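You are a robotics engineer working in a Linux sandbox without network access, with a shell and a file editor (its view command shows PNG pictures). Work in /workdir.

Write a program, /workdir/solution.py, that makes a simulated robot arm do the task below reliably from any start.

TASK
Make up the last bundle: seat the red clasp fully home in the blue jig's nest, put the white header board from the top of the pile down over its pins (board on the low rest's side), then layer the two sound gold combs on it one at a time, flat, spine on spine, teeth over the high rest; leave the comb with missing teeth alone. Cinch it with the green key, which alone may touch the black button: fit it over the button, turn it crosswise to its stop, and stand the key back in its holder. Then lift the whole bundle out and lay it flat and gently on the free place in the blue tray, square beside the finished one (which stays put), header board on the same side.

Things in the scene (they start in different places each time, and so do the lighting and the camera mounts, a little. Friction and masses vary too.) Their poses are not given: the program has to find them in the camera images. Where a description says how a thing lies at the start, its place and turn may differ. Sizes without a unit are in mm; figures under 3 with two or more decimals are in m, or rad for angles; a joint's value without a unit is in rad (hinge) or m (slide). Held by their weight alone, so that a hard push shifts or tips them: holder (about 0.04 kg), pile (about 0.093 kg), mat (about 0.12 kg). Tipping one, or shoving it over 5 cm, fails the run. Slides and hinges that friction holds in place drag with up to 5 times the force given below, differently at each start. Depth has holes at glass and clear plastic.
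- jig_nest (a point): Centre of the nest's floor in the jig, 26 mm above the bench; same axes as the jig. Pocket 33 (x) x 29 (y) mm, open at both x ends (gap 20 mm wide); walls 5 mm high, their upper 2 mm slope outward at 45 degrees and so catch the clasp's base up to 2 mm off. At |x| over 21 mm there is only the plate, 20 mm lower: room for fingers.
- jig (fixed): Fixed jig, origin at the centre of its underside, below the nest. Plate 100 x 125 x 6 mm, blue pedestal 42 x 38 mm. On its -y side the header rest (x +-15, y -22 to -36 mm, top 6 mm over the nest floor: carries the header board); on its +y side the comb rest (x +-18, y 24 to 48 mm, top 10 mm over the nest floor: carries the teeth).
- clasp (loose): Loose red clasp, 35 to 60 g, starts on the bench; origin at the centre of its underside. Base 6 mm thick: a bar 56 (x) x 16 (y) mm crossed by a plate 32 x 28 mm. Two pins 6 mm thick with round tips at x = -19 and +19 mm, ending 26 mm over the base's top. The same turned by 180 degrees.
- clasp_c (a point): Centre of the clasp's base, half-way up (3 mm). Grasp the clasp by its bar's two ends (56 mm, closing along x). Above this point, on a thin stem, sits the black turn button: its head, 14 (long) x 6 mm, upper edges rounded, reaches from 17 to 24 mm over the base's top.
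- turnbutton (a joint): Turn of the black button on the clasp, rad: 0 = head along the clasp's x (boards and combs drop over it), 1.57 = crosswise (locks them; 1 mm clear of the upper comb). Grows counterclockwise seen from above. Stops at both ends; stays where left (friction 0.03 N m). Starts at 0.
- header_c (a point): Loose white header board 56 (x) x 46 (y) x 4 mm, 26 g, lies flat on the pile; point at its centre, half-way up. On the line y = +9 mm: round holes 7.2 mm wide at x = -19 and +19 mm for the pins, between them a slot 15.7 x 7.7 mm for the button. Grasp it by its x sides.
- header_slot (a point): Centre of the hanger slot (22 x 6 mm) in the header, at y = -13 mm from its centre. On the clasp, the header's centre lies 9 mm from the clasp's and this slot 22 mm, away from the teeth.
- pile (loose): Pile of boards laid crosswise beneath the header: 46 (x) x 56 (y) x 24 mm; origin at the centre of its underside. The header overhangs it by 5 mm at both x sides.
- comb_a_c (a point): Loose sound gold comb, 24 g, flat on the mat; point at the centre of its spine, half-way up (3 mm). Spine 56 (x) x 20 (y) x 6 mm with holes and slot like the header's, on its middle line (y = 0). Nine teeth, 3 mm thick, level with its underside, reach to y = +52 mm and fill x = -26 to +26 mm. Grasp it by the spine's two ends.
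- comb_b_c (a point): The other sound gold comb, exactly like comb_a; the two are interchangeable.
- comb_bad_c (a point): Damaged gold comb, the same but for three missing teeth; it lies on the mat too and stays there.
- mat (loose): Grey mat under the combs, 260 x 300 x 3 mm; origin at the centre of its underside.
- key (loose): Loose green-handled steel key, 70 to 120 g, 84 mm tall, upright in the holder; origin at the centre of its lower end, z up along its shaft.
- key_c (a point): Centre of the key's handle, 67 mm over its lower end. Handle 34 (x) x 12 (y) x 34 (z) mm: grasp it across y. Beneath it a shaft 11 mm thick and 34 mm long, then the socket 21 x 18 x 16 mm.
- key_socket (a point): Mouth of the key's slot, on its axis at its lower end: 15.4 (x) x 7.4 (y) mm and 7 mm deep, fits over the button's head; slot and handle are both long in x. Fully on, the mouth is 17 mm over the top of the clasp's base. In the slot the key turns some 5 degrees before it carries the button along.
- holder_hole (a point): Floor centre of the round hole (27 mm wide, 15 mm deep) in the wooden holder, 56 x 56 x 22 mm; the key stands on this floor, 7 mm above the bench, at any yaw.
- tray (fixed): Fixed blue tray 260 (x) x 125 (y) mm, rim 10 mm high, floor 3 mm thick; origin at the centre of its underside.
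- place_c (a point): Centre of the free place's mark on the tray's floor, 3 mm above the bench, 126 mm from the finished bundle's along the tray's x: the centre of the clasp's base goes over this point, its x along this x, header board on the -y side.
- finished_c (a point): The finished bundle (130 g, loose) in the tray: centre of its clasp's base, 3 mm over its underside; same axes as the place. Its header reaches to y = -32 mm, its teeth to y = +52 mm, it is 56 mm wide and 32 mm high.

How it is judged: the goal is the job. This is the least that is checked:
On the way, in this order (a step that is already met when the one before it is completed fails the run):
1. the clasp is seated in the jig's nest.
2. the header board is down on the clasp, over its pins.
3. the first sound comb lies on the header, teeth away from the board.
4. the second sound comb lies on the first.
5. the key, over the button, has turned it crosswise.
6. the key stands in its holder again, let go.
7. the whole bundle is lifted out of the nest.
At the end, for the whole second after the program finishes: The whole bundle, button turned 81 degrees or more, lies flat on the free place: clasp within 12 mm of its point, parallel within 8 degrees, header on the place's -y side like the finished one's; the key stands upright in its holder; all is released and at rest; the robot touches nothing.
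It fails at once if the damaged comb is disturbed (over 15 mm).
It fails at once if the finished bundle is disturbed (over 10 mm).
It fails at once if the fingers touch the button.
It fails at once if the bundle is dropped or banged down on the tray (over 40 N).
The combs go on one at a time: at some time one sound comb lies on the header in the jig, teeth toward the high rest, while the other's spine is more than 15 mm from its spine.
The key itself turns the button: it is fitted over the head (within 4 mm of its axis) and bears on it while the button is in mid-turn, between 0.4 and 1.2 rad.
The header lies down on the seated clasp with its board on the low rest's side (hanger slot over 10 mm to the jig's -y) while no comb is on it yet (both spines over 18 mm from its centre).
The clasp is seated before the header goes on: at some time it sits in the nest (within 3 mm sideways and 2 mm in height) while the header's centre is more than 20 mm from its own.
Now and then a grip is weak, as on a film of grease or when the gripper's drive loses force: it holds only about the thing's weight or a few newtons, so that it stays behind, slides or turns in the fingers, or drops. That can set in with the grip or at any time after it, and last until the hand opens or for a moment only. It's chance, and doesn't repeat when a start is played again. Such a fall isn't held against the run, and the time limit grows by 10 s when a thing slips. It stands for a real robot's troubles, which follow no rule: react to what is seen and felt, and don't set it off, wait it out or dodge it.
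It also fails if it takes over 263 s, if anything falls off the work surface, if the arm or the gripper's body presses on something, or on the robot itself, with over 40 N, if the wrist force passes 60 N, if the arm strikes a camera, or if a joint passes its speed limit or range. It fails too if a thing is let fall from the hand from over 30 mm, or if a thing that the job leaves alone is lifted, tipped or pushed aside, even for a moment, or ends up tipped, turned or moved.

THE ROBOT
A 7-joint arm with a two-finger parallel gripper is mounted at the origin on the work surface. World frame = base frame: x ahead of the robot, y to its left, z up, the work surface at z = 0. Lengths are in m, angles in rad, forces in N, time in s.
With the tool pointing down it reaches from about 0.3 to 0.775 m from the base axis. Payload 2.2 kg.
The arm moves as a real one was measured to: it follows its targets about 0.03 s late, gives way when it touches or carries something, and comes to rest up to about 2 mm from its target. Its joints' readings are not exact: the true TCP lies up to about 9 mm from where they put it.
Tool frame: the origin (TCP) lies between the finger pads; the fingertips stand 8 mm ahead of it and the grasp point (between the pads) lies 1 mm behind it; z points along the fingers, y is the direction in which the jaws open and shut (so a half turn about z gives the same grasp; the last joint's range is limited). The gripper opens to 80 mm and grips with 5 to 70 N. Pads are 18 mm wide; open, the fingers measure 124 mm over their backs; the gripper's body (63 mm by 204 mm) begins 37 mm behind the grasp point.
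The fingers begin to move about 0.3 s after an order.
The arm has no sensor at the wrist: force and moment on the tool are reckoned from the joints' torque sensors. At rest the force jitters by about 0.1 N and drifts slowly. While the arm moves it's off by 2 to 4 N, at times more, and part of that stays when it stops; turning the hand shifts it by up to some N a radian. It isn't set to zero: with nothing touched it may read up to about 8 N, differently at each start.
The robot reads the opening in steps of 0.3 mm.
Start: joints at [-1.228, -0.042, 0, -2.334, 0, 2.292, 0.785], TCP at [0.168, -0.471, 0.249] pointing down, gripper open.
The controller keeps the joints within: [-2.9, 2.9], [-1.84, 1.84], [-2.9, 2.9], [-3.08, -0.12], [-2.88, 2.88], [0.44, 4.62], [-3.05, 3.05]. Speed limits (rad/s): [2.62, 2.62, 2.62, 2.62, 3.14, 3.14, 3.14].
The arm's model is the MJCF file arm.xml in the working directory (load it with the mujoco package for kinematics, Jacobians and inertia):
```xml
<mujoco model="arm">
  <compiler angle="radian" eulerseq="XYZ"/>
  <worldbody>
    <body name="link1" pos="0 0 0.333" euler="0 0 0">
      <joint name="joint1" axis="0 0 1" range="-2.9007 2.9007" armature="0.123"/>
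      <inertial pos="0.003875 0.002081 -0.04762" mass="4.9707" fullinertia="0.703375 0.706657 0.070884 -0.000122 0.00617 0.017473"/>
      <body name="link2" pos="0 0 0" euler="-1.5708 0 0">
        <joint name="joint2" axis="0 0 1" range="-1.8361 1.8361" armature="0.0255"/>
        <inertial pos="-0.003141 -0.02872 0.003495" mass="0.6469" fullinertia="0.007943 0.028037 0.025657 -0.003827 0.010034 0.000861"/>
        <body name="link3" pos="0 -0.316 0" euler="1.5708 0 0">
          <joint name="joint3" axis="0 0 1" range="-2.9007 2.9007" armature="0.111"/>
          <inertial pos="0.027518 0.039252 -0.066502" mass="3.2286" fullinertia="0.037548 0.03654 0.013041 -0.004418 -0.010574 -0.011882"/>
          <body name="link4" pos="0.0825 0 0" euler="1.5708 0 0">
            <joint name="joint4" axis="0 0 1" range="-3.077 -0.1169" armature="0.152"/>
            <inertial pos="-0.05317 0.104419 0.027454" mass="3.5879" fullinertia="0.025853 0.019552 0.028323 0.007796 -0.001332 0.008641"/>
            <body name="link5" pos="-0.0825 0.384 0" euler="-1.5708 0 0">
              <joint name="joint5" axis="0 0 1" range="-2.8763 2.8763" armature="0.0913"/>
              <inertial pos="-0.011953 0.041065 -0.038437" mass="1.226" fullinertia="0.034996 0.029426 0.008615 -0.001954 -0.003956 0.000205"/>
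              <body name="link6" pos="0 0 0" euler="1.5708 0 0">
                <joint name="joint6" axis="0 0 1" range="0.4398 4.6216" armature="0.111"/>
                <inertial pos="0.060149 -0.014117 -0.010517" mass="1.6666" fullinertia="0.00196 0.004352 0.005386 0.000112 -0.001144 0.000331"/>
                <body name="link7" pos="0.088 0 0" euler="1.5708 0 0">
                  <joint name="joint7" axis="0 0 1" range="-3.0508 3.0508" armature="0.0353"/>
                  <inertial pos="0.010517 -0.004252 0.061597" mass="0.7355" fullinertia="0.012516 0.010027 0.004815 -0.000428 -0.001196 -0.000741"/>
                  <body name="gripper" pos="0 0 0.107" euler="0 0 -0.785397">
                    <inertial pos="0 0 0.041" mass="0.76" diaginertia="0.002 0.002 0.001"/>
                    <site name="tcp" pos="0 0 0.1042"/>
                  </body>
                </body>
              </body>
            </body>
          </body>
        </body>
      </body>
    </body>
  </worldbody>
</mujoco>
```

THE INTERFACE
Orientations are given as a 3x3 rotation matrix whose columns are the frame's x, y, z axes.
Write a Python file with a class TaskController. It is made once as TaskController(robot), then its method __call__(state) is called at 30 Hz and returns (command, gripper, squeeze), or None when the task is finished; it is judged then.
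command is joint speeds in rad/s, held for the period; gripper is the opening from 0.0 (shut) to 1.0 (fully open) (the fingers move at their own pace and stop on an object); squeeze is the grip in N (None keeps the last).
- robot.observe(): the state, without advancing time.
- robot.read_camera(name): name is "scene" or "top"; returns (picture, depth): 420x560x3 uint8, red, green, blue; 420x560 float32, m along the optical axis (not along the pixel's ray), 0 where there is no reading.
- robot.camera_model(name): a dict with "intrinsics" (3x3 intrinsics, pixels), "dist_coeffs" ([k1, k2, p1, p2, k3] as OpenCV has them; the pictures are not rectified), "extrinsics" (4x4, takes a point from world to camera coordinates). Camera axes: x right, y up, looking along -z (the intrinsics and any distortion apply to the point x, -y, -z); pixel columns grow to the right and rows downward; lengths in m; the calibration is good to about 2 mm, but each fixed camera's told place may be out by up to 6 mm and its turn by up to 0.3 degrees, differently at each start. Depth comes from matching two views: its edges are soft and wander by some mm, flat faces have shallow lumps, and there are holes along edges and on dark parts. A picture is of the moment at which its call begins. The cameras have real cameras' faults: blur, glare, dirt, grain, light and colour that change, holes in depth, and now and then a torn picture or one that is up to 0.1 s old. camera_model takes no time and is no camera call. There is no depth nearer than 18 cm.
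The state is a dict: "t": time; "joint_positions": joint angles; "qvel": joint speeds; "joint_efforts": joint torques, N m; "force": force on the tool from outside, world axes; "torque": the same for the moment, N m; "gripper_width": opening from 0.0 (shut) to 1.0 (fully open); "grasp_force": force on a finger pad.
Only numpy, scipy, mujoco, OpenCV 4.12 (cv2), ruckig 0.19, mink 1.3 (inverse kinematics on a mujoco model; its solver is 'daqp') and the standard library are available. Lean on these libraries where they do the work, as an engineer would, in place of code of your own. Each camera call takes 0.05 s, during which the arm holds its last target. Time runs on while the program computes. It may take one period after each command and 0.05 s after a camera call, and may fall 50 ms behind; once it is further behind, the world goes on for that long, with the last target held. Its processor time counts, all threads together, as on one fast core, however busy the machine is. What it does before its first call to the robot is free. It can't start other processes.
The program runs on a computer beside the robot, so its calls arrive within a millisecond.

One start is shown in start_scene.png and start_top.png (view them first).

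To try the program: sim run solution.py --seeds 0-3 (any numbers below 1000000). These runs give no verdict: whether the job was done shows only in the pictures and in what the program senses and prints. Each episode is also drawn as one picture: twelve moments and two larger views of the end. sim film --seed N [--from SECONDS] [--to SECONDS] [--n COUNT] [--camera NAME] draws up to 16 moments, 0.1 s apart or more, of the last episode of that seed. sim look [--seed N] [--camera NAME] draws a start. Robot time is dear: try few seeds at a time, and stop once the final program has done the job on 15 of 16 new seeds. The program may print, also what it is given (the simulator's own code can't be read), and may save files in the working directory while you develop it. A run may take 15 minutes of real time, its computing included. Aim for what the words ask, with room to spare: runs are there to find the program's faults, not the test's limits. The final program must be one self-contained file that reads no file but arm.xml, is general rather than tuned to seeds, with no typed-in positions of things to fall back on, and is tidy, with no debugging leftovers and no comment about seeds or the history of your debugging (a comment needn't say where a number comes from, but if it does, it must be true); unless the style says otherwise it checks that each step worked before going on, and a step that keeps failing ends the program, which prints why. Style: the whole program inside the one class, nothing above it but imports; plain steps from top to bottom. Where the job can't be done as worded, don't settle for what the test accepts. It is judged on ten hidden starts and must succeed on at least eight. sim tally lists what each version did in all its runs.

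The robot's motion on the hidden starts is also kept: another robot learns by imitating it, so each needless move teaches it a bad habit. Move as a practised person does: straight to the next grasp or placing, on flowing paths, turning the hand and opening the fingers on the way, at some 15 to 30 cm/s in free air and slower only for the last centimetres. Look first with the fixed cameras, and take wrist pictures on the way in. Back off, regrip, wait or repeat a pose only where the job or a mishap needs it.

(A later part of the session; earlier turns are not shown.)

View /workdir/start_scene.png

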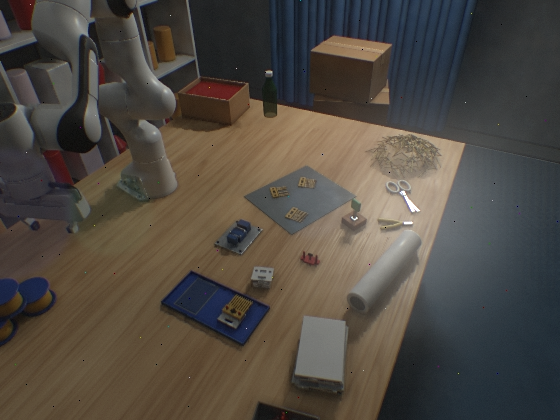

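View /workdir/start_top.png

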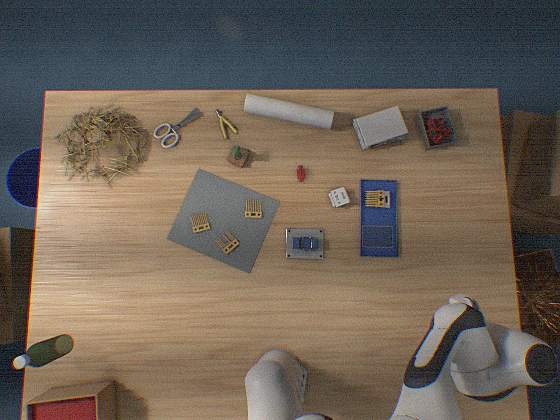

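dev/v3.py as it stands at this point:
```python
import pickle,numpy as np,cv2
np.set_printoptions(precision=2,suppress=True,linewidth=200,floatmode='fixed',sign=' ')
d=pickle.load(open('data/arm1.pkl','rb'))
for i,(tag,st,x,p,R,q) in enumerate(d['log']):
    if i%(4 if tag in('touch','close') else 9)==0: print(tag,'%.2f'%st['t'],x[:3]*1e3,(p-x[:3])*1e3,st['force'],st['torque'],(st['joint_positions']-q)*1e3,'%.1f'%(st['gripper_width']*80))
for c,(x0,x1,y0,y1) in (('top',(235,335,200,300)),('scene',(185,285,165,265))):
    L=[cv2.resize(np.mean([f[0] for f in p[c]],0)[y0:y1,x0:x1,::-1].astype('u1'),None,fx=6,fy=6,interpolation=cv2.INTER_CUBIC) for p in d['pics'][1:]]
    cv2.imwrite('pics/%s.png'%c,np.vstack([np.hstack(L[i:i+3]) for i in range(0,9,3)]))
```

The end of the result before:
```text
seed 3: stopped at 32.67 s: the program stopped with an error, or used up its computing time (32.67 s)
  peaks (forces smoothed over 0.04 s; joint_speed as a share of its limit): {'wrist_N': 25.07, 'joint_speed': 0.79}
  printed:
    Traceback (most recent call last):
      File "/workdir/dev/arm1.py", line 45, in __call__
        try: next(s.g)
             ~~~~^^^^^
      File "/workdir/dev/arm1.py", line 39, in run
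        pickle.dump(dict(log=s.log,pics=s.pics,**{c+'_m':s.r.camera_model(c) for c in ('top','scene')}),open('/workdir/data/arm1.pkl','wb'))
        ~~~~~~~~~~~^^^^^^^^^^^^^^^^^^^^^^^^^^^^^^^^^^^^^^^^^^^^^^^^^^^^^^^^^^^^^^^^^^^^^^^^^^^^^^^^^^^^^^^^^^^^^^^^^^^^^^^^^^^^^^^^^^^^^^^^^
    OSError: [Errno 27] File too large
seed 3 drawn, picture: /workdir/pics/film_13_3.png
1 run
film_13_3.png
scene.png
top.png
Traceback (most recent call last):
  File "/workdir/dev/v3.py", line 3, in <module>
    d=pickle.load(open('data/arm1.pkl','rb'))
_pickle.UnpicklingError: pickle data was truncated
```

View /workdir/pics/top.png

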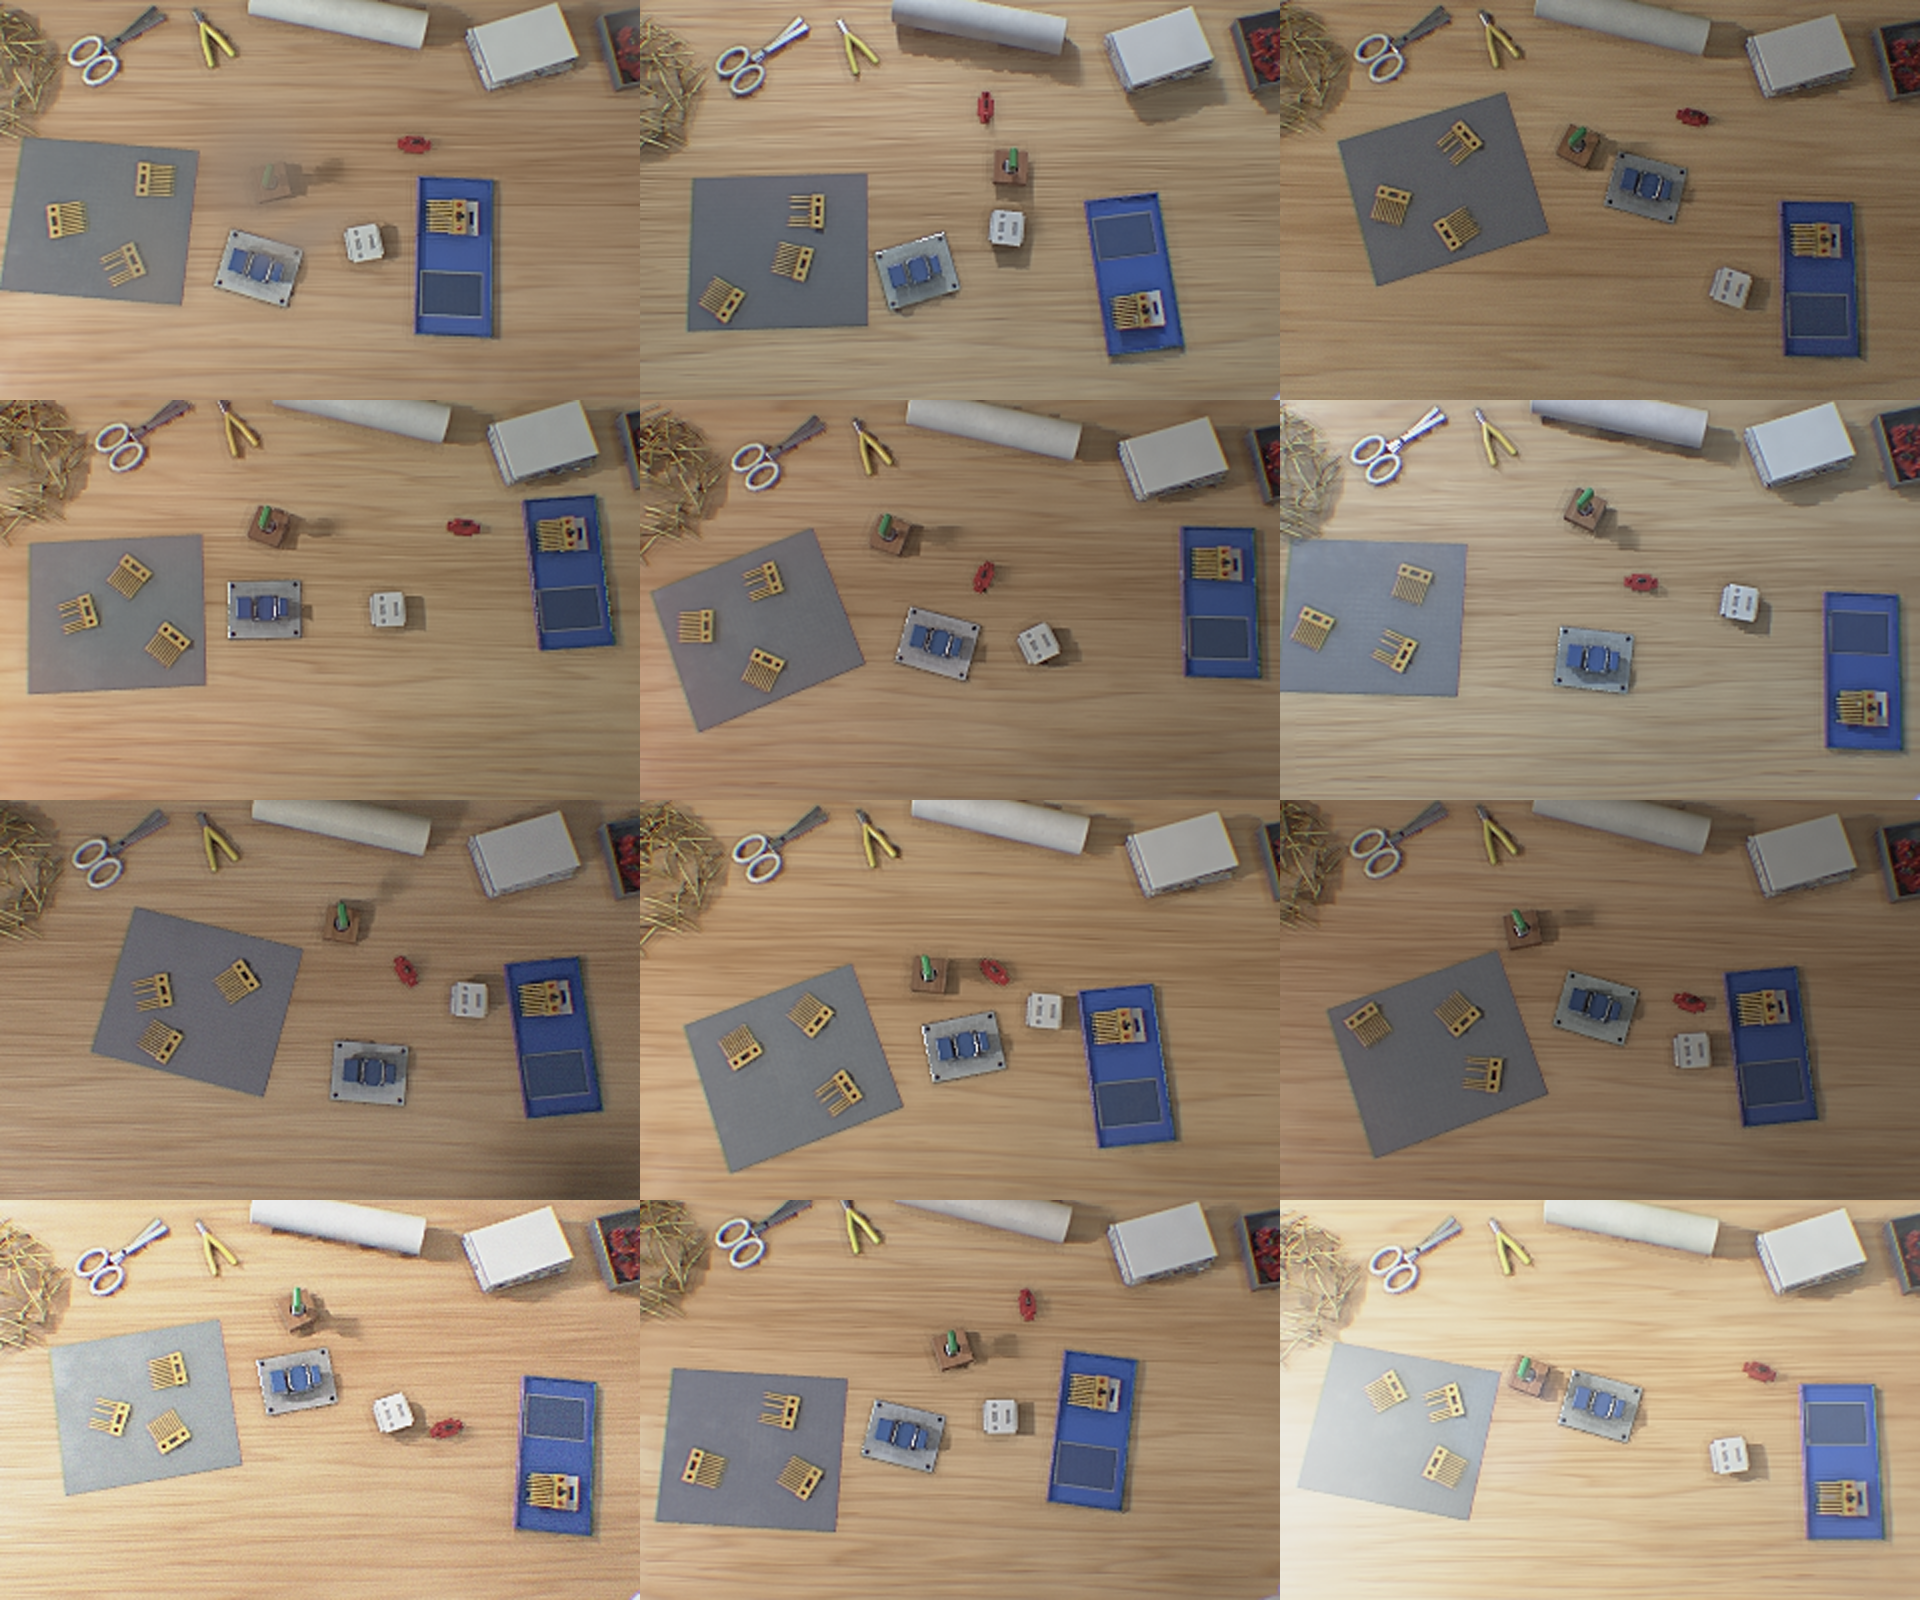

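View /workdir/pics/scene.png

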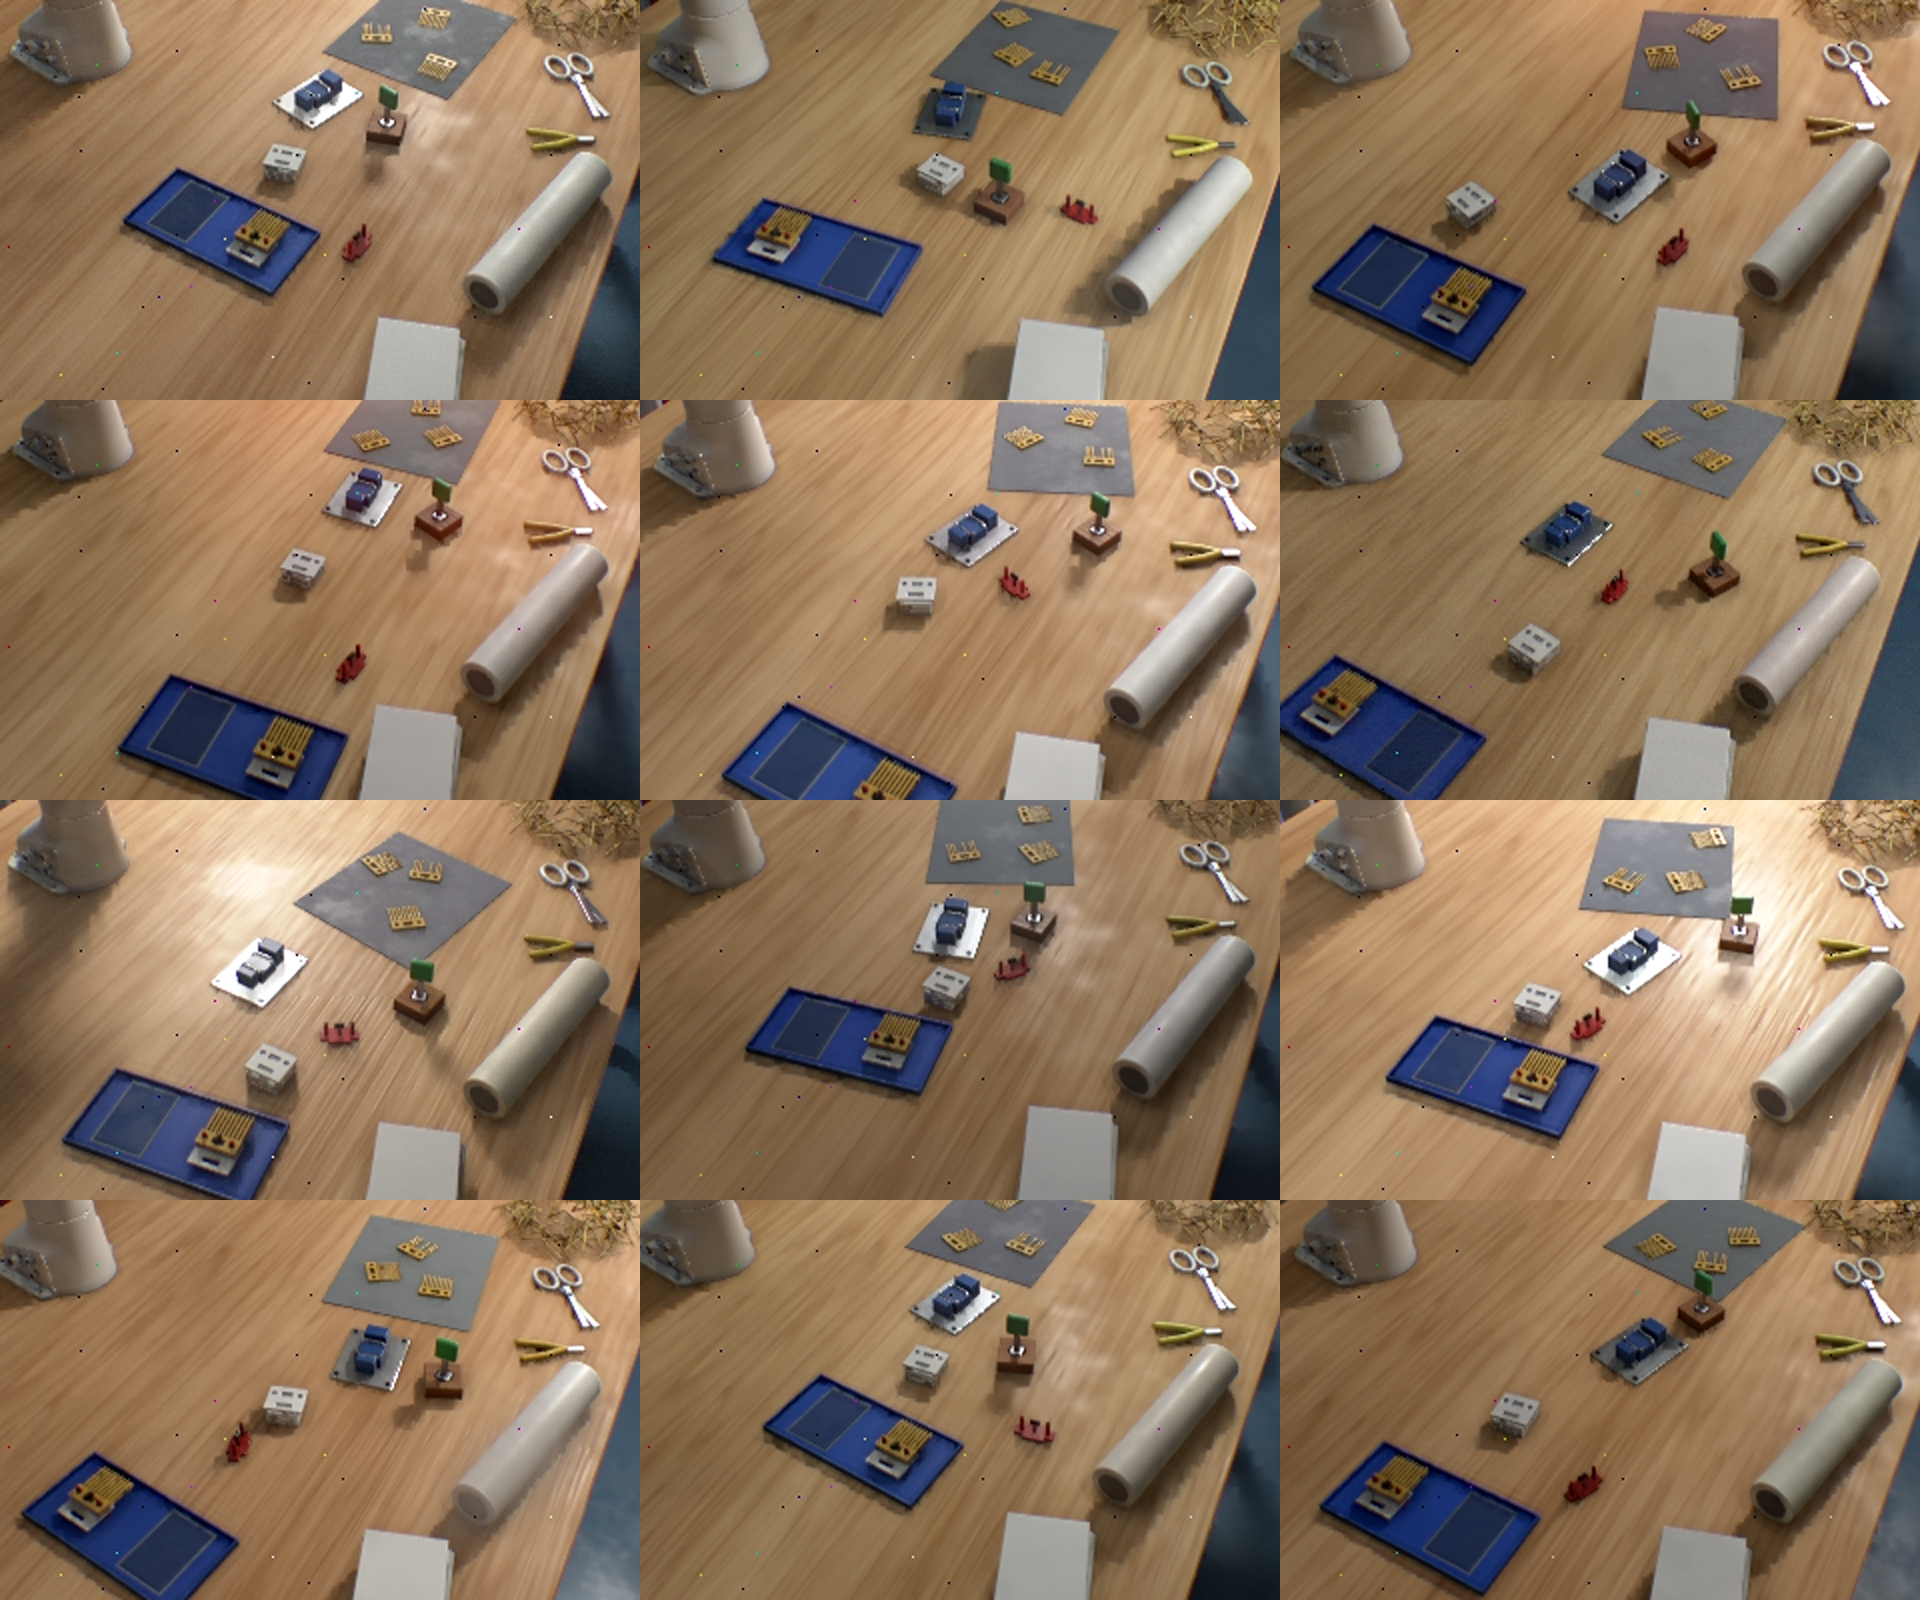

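```bash
cd /workdir; ls -la data/arm1.pkl; df -h . | tail -1; cat > dev/salv.py <<'E'
import pickle
u=pickle._Unpickler(open('data/arm1.pkl','rb'))
try: u.load()
except Exception as e: print(repr(e))
log=[v for v in u.memo.values() if isinstance(v,tuple) and len(v)==6 and isinstance(v[0],str)]
pics=[v for v in u.memo.values() if isinstance(v,dict) and 'scene' in v]
print(len(log),len(pics)); s=pickle.load(open('data/s3.pkl','rb'))
pickle.dump(dict(log=log,pics=pics,top_m=s['top_m'],scene_m=s['scene_m']),open('data/arm1b.pkl','wb'))
E
python dev/salv.py; sed -i 's/arm1.pkl/arm1b.pkl/; s/np.vstack(\[np.hstack(L\[i:i+3\]) for i in range(0,9,3)\])/np.hstack(L[:3])/' dev/v3.py; python dev/v3.py
```

View /workdir/pics/film_13_3.png

```text
-rw-r--r-- 1 agent agent 67108864 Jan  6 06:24 data/arm1.pkl
/dev/vda        252G  2.5G   79G   4% /
EOFError()
831 4
 0.00 [ 167.87 -470.34  248.88] [ 0.00  0.00  0.00] [ 1.90  1.06  2.27] [-0.03 -0.14  0.08] [ 0.00  0.00  0.00  0.00  0.00  0.00  0.00] 80.1
move 0.80 [ 171.48 -464.04  246.32] [-1.69 -3.51  0.60] [ 1.15 -1.32  0.85] [-0.16 -0.06  0.07] [-6.13  7.99  0.50 12.09 -0.01 -7.09 -8.96] 80.1
move 1.10 [ 191.38 -429.28  232.20] [-2.81 -6.76  2.21] [ 0.22 -1.52  1.99] [-0.19 -0.01  0.02] [-13.63  12.41   2.49  22.38  -0.02 -14.89 -17.37] 80.1
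move 1.40 [ 231.13 -359.86  204.00] [-3.83 -9.13  3.33] [ 0.21 -2.37  0.44] [-0.20  0.04  0.02] [-23.87  11.30   5.26  24.91   0.46 -19.58 -28.23] 80.1
move 1.70 [ 284.49 -266.67  166.14] [-4.79 -9.21  4.39] [-0.16 -2.29  0.98] [-0.20  0.03 -0.01] [-32.75  -2.84   7.91  14.02   0.84 -20.87 -36.93] 80.1
move 2.00 [ 339.96 -169.78  126.78] [-4.83 -7.62  4.48] [ 0.72 -2.54  1.53] [-0.24 -0.05  0.02] [-32.20 -16.85   8.98  -1.44   0.86 -16.55 -35.08] 80.1
move 2.30 [385.30 -90.61  94.62] [-3.78 -4.42  3.08] [ 0.74 -0.98  0.45] [-0.11 -0.04  0.01] [-22.14 -16.22   8.75  -9.78   0.91  -5.33 -22.92] 80.1
move 2.60 [411.99 -43.98  75.68] [-1.54 -1.17  1.43] [ 2.61  0.36  0.87] [-0.03 -0.17  0.09] [-11.51  -7.50   7.68  -5.83   0.95  -0.49 -10.28] 80.1
move 2.90 [419.85 -30.27  70.11] [ 0.04  0.31  0.60] [ 2.45 -2.52  1.97] [-0.27 -0.15  0.11] [-5.20 -2.04  5.43 -0.89  0.97 -0.10 -3.57] 80.1
rest 3.20 [420.00 -30.00  70.00] [ 0.11 -0.16  0.64] [ 2.24 -1.55  0.35] [-0.15 -0.14  0.09] [-5.06 -2.00  4.31 -0.67  0.94 -0.17 -3.39] 80.1
rest 3.50 [420.00 -30.00  70.00] [ 0.09 -0.15  0.64] [ 1.91 -1.95  0.16] [-0.16 -0.11  0.08] [-5.04 -2.00  4.31 -0.69  0.97 -0.19 -3.41] 80.1
rest 3.80 [420.00 -30.00  70.00] [ 0.10 -0.15  0.64] [ 1.80 -1.96  0.29] [-0.14 -0.12  0.07] [-5.05 -2.00  4.32 -0.67  0.96 -0.18 -3.41] 80.1
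grip 4.60 [420.00 -30.00  70.00] [ 0.09 -0.14  0.63] [ 1.59 -2.14  0.56] [-0.15 -0.09  0.08] [-5.04 -2.00  4.32 -0.69  0.99 -0.20 -3.40] 80.1
grip 4.90 [420.00 -30.00  70.00] [ 0.10 -0.14  0.65] [ 1.17 -1.87  0.54] [-0.17 -0.09  0.07] [-5.04 -2.02  4.32 -0.69  0.97 -0.18 -3.40] 74.0
grip 5.20 [420.00 -30.00  70.00] [ 0.10 -0.16  0.64] [ 1.54 -1.79  0.24] [-0.14 -0.11  0.08] [-5.06 -1.99  4.30 -0.67  0.97 -0.18 -3.38] 56.1
grip 5.50 [420.00 -30.00  70.00] [ 0.10 -0.14  0.64] [ 1.35 -1.66  0.22] [-0.14 -0.09  0.07] [-5.04 -2.01  4.33 -0.68  0.96 -0.20 -3.39] 56.1
turn 6.30 [420.00 -30.00  70.00] [ 0.16  0.86  0.63] [ 2.65 -1.73  1.29] [-0.17 -0.17  0.10] [-2.94 -1.99  4.31 -0.69 -4.28 -0.18 27.21] 56.1
turn 6.60 [420.00 -30.00  70.00] [ 0.16  0.83  0.64] [ 2.17 -0.07  1.38] [-0.06 -0.15  0.12] [-2.74 -2.00  4.01 -0.70 -5.42 -0.20 20.38] 56.1
rest 6.90 [420.00 -30.00  70.00] [ 0.11  0.18  0.64] [ 0.32 -0.40  0.40] [-0.05 -0.01  0.01] [-2.73 -2.00  2.59 -0.70 -5.42 -0.18  4.38] 56.1
rest 7.20 [420.00 -30.00  70.00] [ 0.13  0.17  0.64] [ 0.18 -0.48  0.63] [-0.07 -0.02  0.01] [-2.75 -2.00  2.59 -0.67 -5.41 -0.19  4.39] 56.1
turn 8.00 [420.00 -30.00  70.00] [ 0.12  0.18  0.63] [-0.40  0.15 -0.44] [ 0.02  0.07 -0.03] [-2.75 -1.99  2.61 -0.68 -5.40 -0.18 17.06] 56.1
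turn 8.30 [420.00 -30.00  70.00] [ 0.14  0.50  0.64] [ 0.62 -1.32  1.17] [-0.12 -0.06 -0.00] [-1.97 -2.01  2.60 -0.69 -5.52 -0.18 25.24] 56.1
turn 8.60 [420.00 -30.00  70.00] [ 0.12  0.39  0.63] [ 1.33  1.05 -1.61] [ 0.10 -0.01  0.08] [-1.97 -2.00  2.36 -0.70 -5.51 -0.19  4.99] 56.1
rest 8.90 [420.00 -30.00  70.00] [ 0.13  0.33  0.63] [ 1.09  1.36 -1.59] [ 0.12  0.01  0.07] [-1.99 -2.00  2.25 -0.69 -5.49 -0.19  4.95] 56.1
turn 9.70 [420.00 -30.00  70.00] [ 0.13  0.34  0.64] [ 0.30  0.71 -0.01] [ 0.06 -0.02  0.03] [-1.97 -2.01  2.25 -0.67 -5.48 -0.21  9.06] 56.1
turn 10.00 [420.00 -30.00  70.00] [ 0.13  0.44  0.64] [ 1.89  0.30  0.36] [ 0.02 -0.11  0.06] [-1.77 -2.00  2.27 -0.69 -5.56 -0.20 27.73] 56.1
turn 10.30 [420.00 -30.00  70.00] [ 0.14  0.47  0.64] [-0.37 -0.81  0.33] [-0.06  0.05 -0.01] [-1.68 -2.00  2.26 -0.69 -5.57 -0.17  9.82] 56.1
rest 10.60 [420.00 -30.00  70.00] [ 0.14  0.41  0.64] [-1.33  0.14 -0.96] [-0.00  0.17 -0.02] [-1.69 -2.00  2.15 -0.68 -5.42 -0.18  5.01] 56.1
rest 10.90 [420.00 -30.00  70.00] [ 0.14  0.40  0.64] [-1.31 -0.22 -1.26] [ 0.01  0.17 -0.03] [-1.69 -2.00  2.14 -0.67 -5.41 -0.19  5.02] 56.1
turn 11.70 [420.00 -30.00  70.00] [ 0.13  0.42  0.64] [-1.49 -1.34 -0.86] [-0.09  0.19 -0.07] [-1.64 -2.00  2.12 -0.68 -5.46 -0.20 26.72] 56.1
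turn 12.00 [420.00 -30.00  70.00] [ 0.11  0.56  0.59] [-1.12 -0.16 -0.70] [-0.04  0.18  0.03] [-1.38 -1.89  2.16 -0.69 -5.70 -0.19 19.74] 56.1
rest 12.30 [420.00 -30.00  70.00] [ 0.10  0.40  0.58] [ 0.71 -0.25 -0.44] [-0.03  0.03 -0.02] [-1.39 -1.86  1.86 -0.68 -5.49 -0.19  5.10] 56.1
rest 12.60 [420.00 -30.00  70.00] [ 0.10  0.40  0.58] [ 0.73 -0.18 -0.17] [-0.04  0.02 -0.01] [-1.37 -1.86  1.84 -0.69 -5.48 -0.18  5.07] 56.1
turn 13.40 [420.00 -30.00  70.00] [ 0.09  0.40  0.57] [-0.47 -0.42  0.12] [-0.06  0.10 -0.03] [-1.40 -1.85  1.84 -0.70 -5.50 -0.18 18.82] 56.1
turn 13.70 [420.00 -30.00  70.00] [ 0.08  0.53  0.54] [ 0.97 -1.10  0.39] [-0.08 -0.01 -0.04] [-1.14 -1.78  1.88 -0.69 -5.82 -0.19 27.51] 56.1
turn 14.00 [420.00 -30.00  70.00] [ 0.07  0.46  0.52] [-0.16 -0.16  0.82] [-0.03  0.05 -0.00] [-1.14 -1.72  1.72 -0.68 -5.75 -0.18  5.28] 56.1
rest 14.30 [420.00 -30.00  70.00] [ 0.07  0.41  0.53] [-0.19  0.08  0.50] [ 0.00  0.06  0.02] [-1.15 -1.73  1.62 -0.68 -5.75 -0.17  5.24] 56.1
turn 15.10 [420.00 -30.00  70.00] [ 0.07  0.39  0.52] [-0.55 -0.14  0.36] [-0.03  0.08  0.01] [-1.14 -1.71  1.59 -0.67 -5.29 -0.19  2.14] 56.1
turn 15.40 [420.00 -30.00  70.00] [ 0.02 -0.29  0.53] [ 0.52 -1.46 -0.84] [-0.15  0.05 -0.05] [ -1.21  -1.76   0.56  -0.69   1.68  -0.18 -23.35] 56.1
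turn 15.70 [420.00 -30.00  70.00] [-0.04 -1.06  0.52] [ 2.10 -1.20 -1.26] [-0.12 -0.03 -0.07] [ -1.83  -1.74  -0.25  -0.68   7.24  -0.20 -48.36] 56.1
turn 16.00 [420.00 -30.00  70.00] [-0.07 -1.50  0.53] [ 1.33  2.11 -1.57] [ 0.13  0.03  0.10] [ -2.28  -1.74  -0.63  -0.68  10.06  -0.19 -59.36] 56.1
turn 16.30 [420.00 -30.00  70.00] [-0.07 -1.51  0.53] [ 1.69  0.50  0.50] [ 0.01 -0.06  0.04] [ -2.29  -1.73  -0.60  -0.67  10.83  -0.19 -51.98] 56.1
turn 16.60 [420.00 -30.00  70.00] [-0.04 -1.09  0.53] [ 0.48  0.78 -1.05] [ 0.04 -0.03 -0.01] [ -1.88  -1.74  -0.14  -0.69   9.77  -0.18 -31.01] 56.1
turn 16.90 [420.00 -30.00  70.00] [ 0.01 -0.71  0.53] [ 1.09  0.89  0.89] [ 0.00 -0.05  0.03] [-1.71 -1.73  0.25 -0.68  4.40 -0.05 -8.80] 56.1
down 17.20 [420.00 -30.00  65.86] [-0.20 -0.64  3.35] [ 2.34  2.35  2.34] [ 0.05 -0.13  0.07] [ -1.69 -11.38   0.32  -2.70   3.82  -7.93  -6.42] 56.1
down 17.50 [420.00 -30.00  41.01] [-0.70 -0.65  2.71] [ 2.86 -1.00  0.50] [-0.13 -0.18  0.12] [ -1.67 -10.11   0.33  -3.72   3.87  -6.96  -6.49] 56.1
down 17.80 [420.00 -30.00  30.00] [ 0.07 -0.73 -0.18] [ 2.14  0.54  2.38] [-0.09 -0.12  0.08] [-1.65  0.78  0.33 -0.06  3.85  1.85 -6.54] 56.1
down 18.10 [420.00 -30.00  30.00] [ 0.45 -0.73 -0.02] [ 2.35  1.05  1.54] [-0.01 -0.13  0.10] [-1.67  0.80  0.40  0.62  3.84  1.85 -6.53] 56.1
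touch 18.13 [420.00 -30.00  29.67] [ 0.45 -0.73  0.31] [ 2.58  0.90  1.56] [-0.03 -0.15  0.08] [-1.67 -0.33  0.38  0.34  3.83  0.99 -6.52] 56.1
touch 18.27 [420.00 -30.00  28.33] [ 0.30 -0.72  1.42] [ 3.18  0.75  2.20] [-0.06 -0.20  0.12] [-1.67 -4.33  0.38 -0.82  3.85 -2.36 -6.53] 56.1
touch 18.40 [420.00 -30.00  27.00] [-0.13 -0.69  1.28] [ 3.48 -1.36  1.20] [-0.15 -0.22  0.15] [-1.66 -4.44  0.39 -1.72  3.88 -2.10 -6.53] 56.1
touch 18.53 [420.00 -30.00  25.67] [-0.06 -0.70  1.04] [ 3.33 -1.86  0.53] [-0.18 -0.20  0.14] [-1.66 -3.54  0.39 -1.43  3.85 -1.30 -6.53] 56.1
touch 18.67 [420.00 -30.00  24.33] [-0.01 -0.69  1.19] [ 1.87  1.06  0.61] [-0.01 -0.10  0.05] [-1.64 -3.99  0.39 -1.38  3.87 -1.89 -6.54] 56.1
touch 18.80 [420.00 -30.00  23.00] [-0.04 -0.70  1.19] [ 2.90  0.95  0.86] [-0.01 -0.18  0.11] [-1.66 -4.04  0.40 -1.49  3.88 -1.82 -6.53] 56.1
touch 18.93 [420.00 -30.00  21.67] [-0.02 -0.69  1.15] [ 2.29  0.01  1.55] [-0.06 -0.14  0.10] [-1.64 -3.87  0.41 -1.43  3.90 -1.68 -6.58] 56.1
touch 19.07 [420.00 -30.00  20.33] [-0.03 -0.71  1.17] [ 2.28 -0.64  1.31] [-0.14 -0.12  0.11] [-1.65 -3.93  0.38 -1.43  3.90 -1.79 -6.57] 56.1
touch 19.20 [420.00 -30.00  19.00] [-0.04 -0.71  1.17] [ 1.58 -0.82  1.32] [-0.13 -0.07  0.07] [-1.66 -3.94  0.40 -1.47  3.91 -1.79 -6.57] 56.1
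touch 19.33 [420.00 -30.00  17.67] [-0.03 -0.70  1.16] [ 1.60 -0.74  3.82] [-0.23 -0.06  0.07] [-1.65 -3.91  0.41 -1.45  3.91 -1.77 -6.58] 56.1
touch 19.47 [420.00 -30.00  16.33] [-0.03 -0.69  1.16] [ 1.78 -0.66  1.95] [-0.15 -0.10  0.07] [-1.63 -3.91  0.41 -1.44  3.93 -1.80 -6.60] 56.1
touch 19.60 [420.00 -30.00  15.00] [-0.02 -0.70  1.17] [ 1.14 -1.73  1.02] [-0.17 -0.06  0.06] [-1.64 -3.93  0.42 -1.45  3.93 -1.79 -6.59] 56.1
touch 19.73 [420.00 -30.00  13.67] [-0.01 -0.70  1.17] [ 2.32  0.07  2.67] [-0.14 -0.15  0.09] [-1.62 -3.92  0.40 -1.43  3.95 -1.79 -6.61] 56.1
touch 19.87 [420.00 -30.00  12.33] [-0.01 -0.70  1.16] [ 3.45  0.83  3.40] [-0.11 -0.21  0.13] [-1.62 -3.90  0.41 -1.43  3.95 -1.80 -6.61] 56.1
touch 20.00 [420.00 -30.00  11.00] [-0.02 -0.71  1.16] [ 2.31  2.24  3.88] [-0.04 -0.13  0.10] [-1.62 -3.90  0.41 -1.44  3.97 -1.80 -6.61] 56.1
touch 20.13 [420.00 -30.00   9.67] [-0.00 -0.71  1.16] [ 1.24 -0.29  1.55] [-0.12 -0.06  0.06] [-1.65 -3.89  0.43 -1.42  3.96 -1.82 -6.62] 56.1
touch 20.27 [420.00 -30.00   8.33] [ 0.01 -0.71  1.18] [ 0.21 -1.69  1.77] [-0.20 -0.02  0.04] [-1.64 -3.91  0.42 -1.42  3.97 -1.80 -6.65] 56.1
touch 20.40 [420.00 -30.00   7.00] [ 0.01 -0.71  1.17] [ 0.41  0.78  1.46] [-0.06 -0.00  0.01] [-1.63 -3.91  0.42 -1.42  3.96 -1.83 -6.66] 56.1
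touch 20.53 [420.00 -30.00   5.67] [-0.00 -0.71  1.16] [ 1.22 -0.12  0.72] [-0.07 -0.08  0.07] [-1.63 -3.88  0.42 -1.43  3.96 -1.84 -6.65] 56.1
touch 20.67 [420.00 -30.00   4.33] [ 0.02 -0.70  1.17] [ 1.58 -0.50  1.80] [-0.12 -0.08  0.09] [-1.61 -3.90  0.43 -1.42  3.97 -1.81 -6.67] 56.1
touch 20.80 [420.00 -30.00   3.00] [ 0.09 -0.71  1.71] [-1.89 -0.23  8.59] [-0.11  0.80  0.04] [-1.61 -5.62  0.43 -1.90  3.98 -2.82 -6.59] 56.1
touch 20.93 [420.00 -30.00   1.67] [ 0.05 -0.71  3.00] [-1.52 -0.62 10.11] [-0.11  0.84  0.05] [ -1.63 -10.08   0.44  -3.38   3.97  -5.93  -6.59] 56.1
touch 21.07 [420.00 -30.00   0.33] [-0.01 -0.71  4.26] [-1.49 -0.47 13.38] [-0.10  1.00  0.05] [ -1.61 -14.47   0.42  -4.86   3.99  -9.01  -6.61] 56.1
rest 21.40 [420.00 -30.00  -0.67] [-0.01 -0.70  5.22] [-2.40 -0.83 17.14] [-0.13  1.28  0.05] [ -1.60 -17.75   0.43  -5.96   3.99 -11.16  -6.60] 56.1
rest 21.70 [420.00 -30.00  -0.67] [-0.04 -0.70  5.20] [-2.32 -0.48 17.13] [-0.10  1.29  0.04] [ -1.60 -17.73   0.42  -6.00   3.99 -11.18  -6.60] 56.1
slide 22.50 [420.12 -30.00  -0.67] [-0.14 -0.71  5.21] [-2.22 -0.49 17.10] [-0.11  1.28  0.06] [ -1.63 -17.88   0.42  -6.34   4.00 -10.96  -6.62] 56.1
slide 22.80 [422.26 -30.00  -0.67] [-2.13 -0.71  5.24] [-5.65 -0.26 19.57] [-0.09  2.11  0.03] [ -1.99 -20.20   0.43 -12.53   3.93  -6.90  -6.82] 56.1
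slide 23.10 [425.27 -30.00  -0.67] [-4.88 -0.73  5.08] [-8.45 -0.60 21.46] [-0.20  3.02  0.13] [ -2.50 -23.07   0.42 -17.67   3.88 -10.18  -7.25] 56.1
slide 23.40 [426.00 -30.00  -0.67] [-5.54 -0.73  5.02] [-8.90 -0.13 21.68] [-0.16  3.26  0.14] [ -2.61 -23.72   0.42 -18.70   3.86 -11.51  -7.36] 56.1
slide 23.70 [426.00 -28.74  -0.67] [-5.54 -1.94  5.02] [-9.29 -1.40 21.74] [-0.51  3.28  0.19] [ -5.53 -23.61   0.43 -18.43   3.30 -11.70  -9.81] 56.1
slide 24.00 [426.00 -25.57  -0.67] [-5.53 -4.94  5.01] [-9.93 -6.39 22.25] [-1.60  3.38  0.32] [-10.60 -23.37  -1.31 -17.82   1.84 -12.06 -15.82] 56.1
slide 24.30 [426.00 -24.02  -0.67] [-5.53 -6.42  5.01] [-10.52  -8.15  21.97] [-2.06  3.39  0.38] [-11.07 -23.25  -3.85 -17.55   0.99 -12.23 -18.17] 56.1
up 24.60 [426.00 -24.00   0.22] [-5.53 -6.43  4.12] [-10.26  -8.20  21.94] [-2.06  3.39  0.38] [-11.00 -20.27  -3.92 -16.56   0.93 -10.26 -18.15] 56.1
up 24.90 [426.00 -24.00   6.65] [ 2.08  1.43 -0.97] [ 1.72  0.19  0.65] [ 0.00 -0.12  0.04] [ 0.72  5.93  2.44  4.03  0.79  7.57 -1.15] 56.1
up 25.20 [426.00 -24.00  17.43] [ 1.98 -0.02 -1.19] [ 0.88  0.89 -0.77] [ 0.08 -0.06  0.03] [ 0.13  6.68  0.14  4.51  0.70  7.07  0.05] 56.1
up 25.50 [426.00 -24.00  26.40] [ 1.83 -0.02 -0.98] [ 1.65  0.10 -2.01] [ 0.08 -0.11  0.09] [ 0.11  5.83  0.13  3.86  0.67  6.67  0.08] 56.1
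up 25.80 [426.00 -24.00  29.31] [ 1.63  0.01 -0.44] [ 1.69 -0.57 -0.73] [-0.02 -0.11  0.06] [ 0.11  3.75  0.16  2.98  0.65  5.04  0.09] 56.1
step 26.10 [427.00 -24.00  29.33] [ 0.61 -0.00 -0.46] [ 1.99 -0.42 -0.92] [-0.03 -0.11  0.08] [-0.03  2.38  0.15 -0.16  0.66  6.78 -0.03] 56.1
step 26.40 [427.00 -24.00  29.33] [ 0.62 -0.00 -0.45] [ 1.73 -0.37 -0.60] [-0.02 -0.12  0.08] [-0.04  2.37  0.15 -0.15  0.65  6.78 -0.06] 56.1
step 26.70 [428.00 -24.00  29.33] [ 0.63 -0.06 -0.03] [ 1.56 -0.45 -0.88] [-0.02 -0.14  0.07] [-0.16  0.97  0.14 -0.90  0.66  6.84 -0.18] 56.1
step 27.00 [428.00 -24.00  29.33] [ 0.68 -0.06 -0.00] [ 1.66 -1.31 -1.06] [-0.05 -0.12  0.08] [-0.14  0.95  0.14 -0.53  0.66  6.04 -0.18] 56.1
step 27.30 [427.00 -24.00  29.33] [ 1.51 -0.04 -0.08] [ 0.99 -1.81 -1.64] [-0.06 -0.08  0.07] [-0.00  2.38  0.15  2.37  0.66  4.15 -0.03] 56.1
step 27.60 [427.00 -24.00  29.33] [ 1.41 -0.04 -0.12] [ 0.96 -1.91 -1.84] [-0.06 -0.07  0.05] [-0.03  2.39  0.16  2.21  0.64  4.15 -0.03] 56.1
step 27.90 [426.00 -24.00  29.33] [ 1.35  0.00 -0.57] [ 1.77 -2.88  0.03] [-0.23 -0.10  0.10] [ 0.10  3.79  0.13  3.47  0.66  2.43  0.08] 56.1
step 28.20 [426.00 -24.00  29.33] [ 1.39  0.02 -0.43] [ 1.11 -2.51 -0.05] [-0.19 -0.07  0.05] [ 0.12  3.38  0.15  3.32  0.65  2.42  0.09] 56.1
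step 28.50 [426.00 -23.00  29.33] [ 1.41 -0.70 -0.42] [ 1.46 -1.93 -0.06] [-0.15 -0.09  0.06] [-2.11  3.46  0.61  3.51  0.65  2.33 -2.23] 56.1
step 28.80 [426.00 -23.00  29.33] [ 1.43 -0.58 -0.42] [ 2.04 -1.61 -0.08] [-0.12 -0.12  0.11] [-1.87  3.44  0.66  3.52  0.66  2.33 -2.24] 56.1
step 29.10 [426.00 -22.00  29.33] [ 1.47 -0.73 -0.42] [ 1.91 -0.73  0.01] [-0.07 -0.11  0.08] [-2.25  3.52  0.67  3.66  0.67  2.25 -4.56] 56.1
step 29.40 [426.00 -22.00  29.33] [ 1.48 -0.55 -0.42] [ 1.25  0.10  0.23] [-0.03 -0.07  0.05] [-1.84  3.52  0.68  3.66  0.65  2.26 -4.09] 56.1
step 29.70 [426.00 -23.00  29.33] [ 1.47  0.45 -0.43] [ 1.86 -0.05 -0.05] [-0.02 -0.11  0.07] [ 0.51  3.47  0.67  3.51  0.65  2.33 -1.77] 56.1
step 30.00 [426.00 -23.00  29.33] [ 1.47  0.44 -0.42] [ 1.79 -0.13  0.41] [-0.02 -0.11  0.06] [ 0.51  3.45  0.66  3.49  0.65  2.33 -1.75] 56.1
step 30.30 [426.00 -24.00  29.33] [ 1.41  0.48 -0.43] [ 2.38 -0.36 -0.58] [-0.04 -0.14  0.11] [ 0.78  3.37  0.51  3.30  0.64  2.43  0.57] 56.1
step 30.60 [426.00 -24.00  29.33] [ 1.40  0.33 -0.43] [ 2.29 -0.66 -1.22] [-0.01 -0.16  0.11] [ 0.42  3.37  0.51  3.29  0.63  2.44  0.58] 56.1
close 30.77 [426.00 -24.00  29.33] [ 1.40  0.32 -0.42] [ 2.33 -0.60 -1.13] [-0.00 -0.15  0.08] [ 0.41  3.37  0.50  3.31  0.66  2.43  0.57] 56.1
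close 30.90 [426.00 -24.00  29.33] [ 1.41  0.34 -0.43] [ 2.19 -0.35 -0.86] [-0.00 -0.14  0.10] [ 0.43  3.39  0.52  3.33  0.65  2.44  0.57] 56.1
close 31.03 [426.00 -24.00  29.33] [ 1.41  0.33 -0.42] [ 2.14 -0.15 -0.69] [-0.01 -0.13  0.10] [ 0.42  3.35  0.52  3.32  0.64  2.42  0.57] 52.6
close 31.17 [426.00 -24.00  29.33] [ 1.40  0.32 -0.42] [ 2.37 -0.52 -0.90] [-0.01 -0.17  0.10] [ 0.40  3.36  0.51  3.29  0.65  2.43  0.59] 40.5
close 31.30 [426.00 -24.00  29.33] [ 1.41  0.34 -0.42] [ 2.45 -0.37 -0.84] [-0.01 -0.15  0.10] [ 0.43  3.37  0.51  3.32  0.64  2.42  0.58] 27.1
close 31.43 [426.00 -24.00  29.33] [ 1.41  0.31 -0.43] [ 2.34 -0.37 -1.08] [ 0.00 -0.15  0.08] [ 0.39  3.38  0.50  3.32  0.63  2.43  0.59] 14.0
close 31.57 [426.00 -24.00  29.33] [ 1.41  0.32 -0.42] [ 2.39 -0.42 -1.01] [-0.02 -0.15  0.10] [ 0.40  3.37  0.51  3.32  0.66  2.44  0.57] 1.9
close 31.70 [426.00 -24.00  29.33] [ 1.40  0.33 -0.43] [ 2.30 -0.30 -1.06] [-0.01 -0.14  0.10] [ 0.40  3.37  0.54  3.31  0.65  2.43  0.58] 0.3
close 31.83 [426.00 -24.00  29.33] [ 1.40  0.33 -0.43] [ 2.48 -0.48 -0.98] [-0.01 -0.16  0.11] [ 0.42  3.37  0.51  3.31  0.65  2.41  0.59] 0.3
close 31.97 [426.00 -24.00  29.33] [ 1.41  0.33 -0.42] [ 2.40 -0.35 -1.03] [-0.01 -0.17  0.09] [ 0.42  3.36  0.51  3.31  0.64  2.43  0.58] 0.3
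close 32.10 [426.00 -24.00  29.33] [ 1.41  0.33 -0.42] [ 2.26 -0.44 -0.94] [-0.01 -0.17  0.11] [ 0.41  3.37  0.51  3.32  0.65  2.43  0.58] 0.3
```

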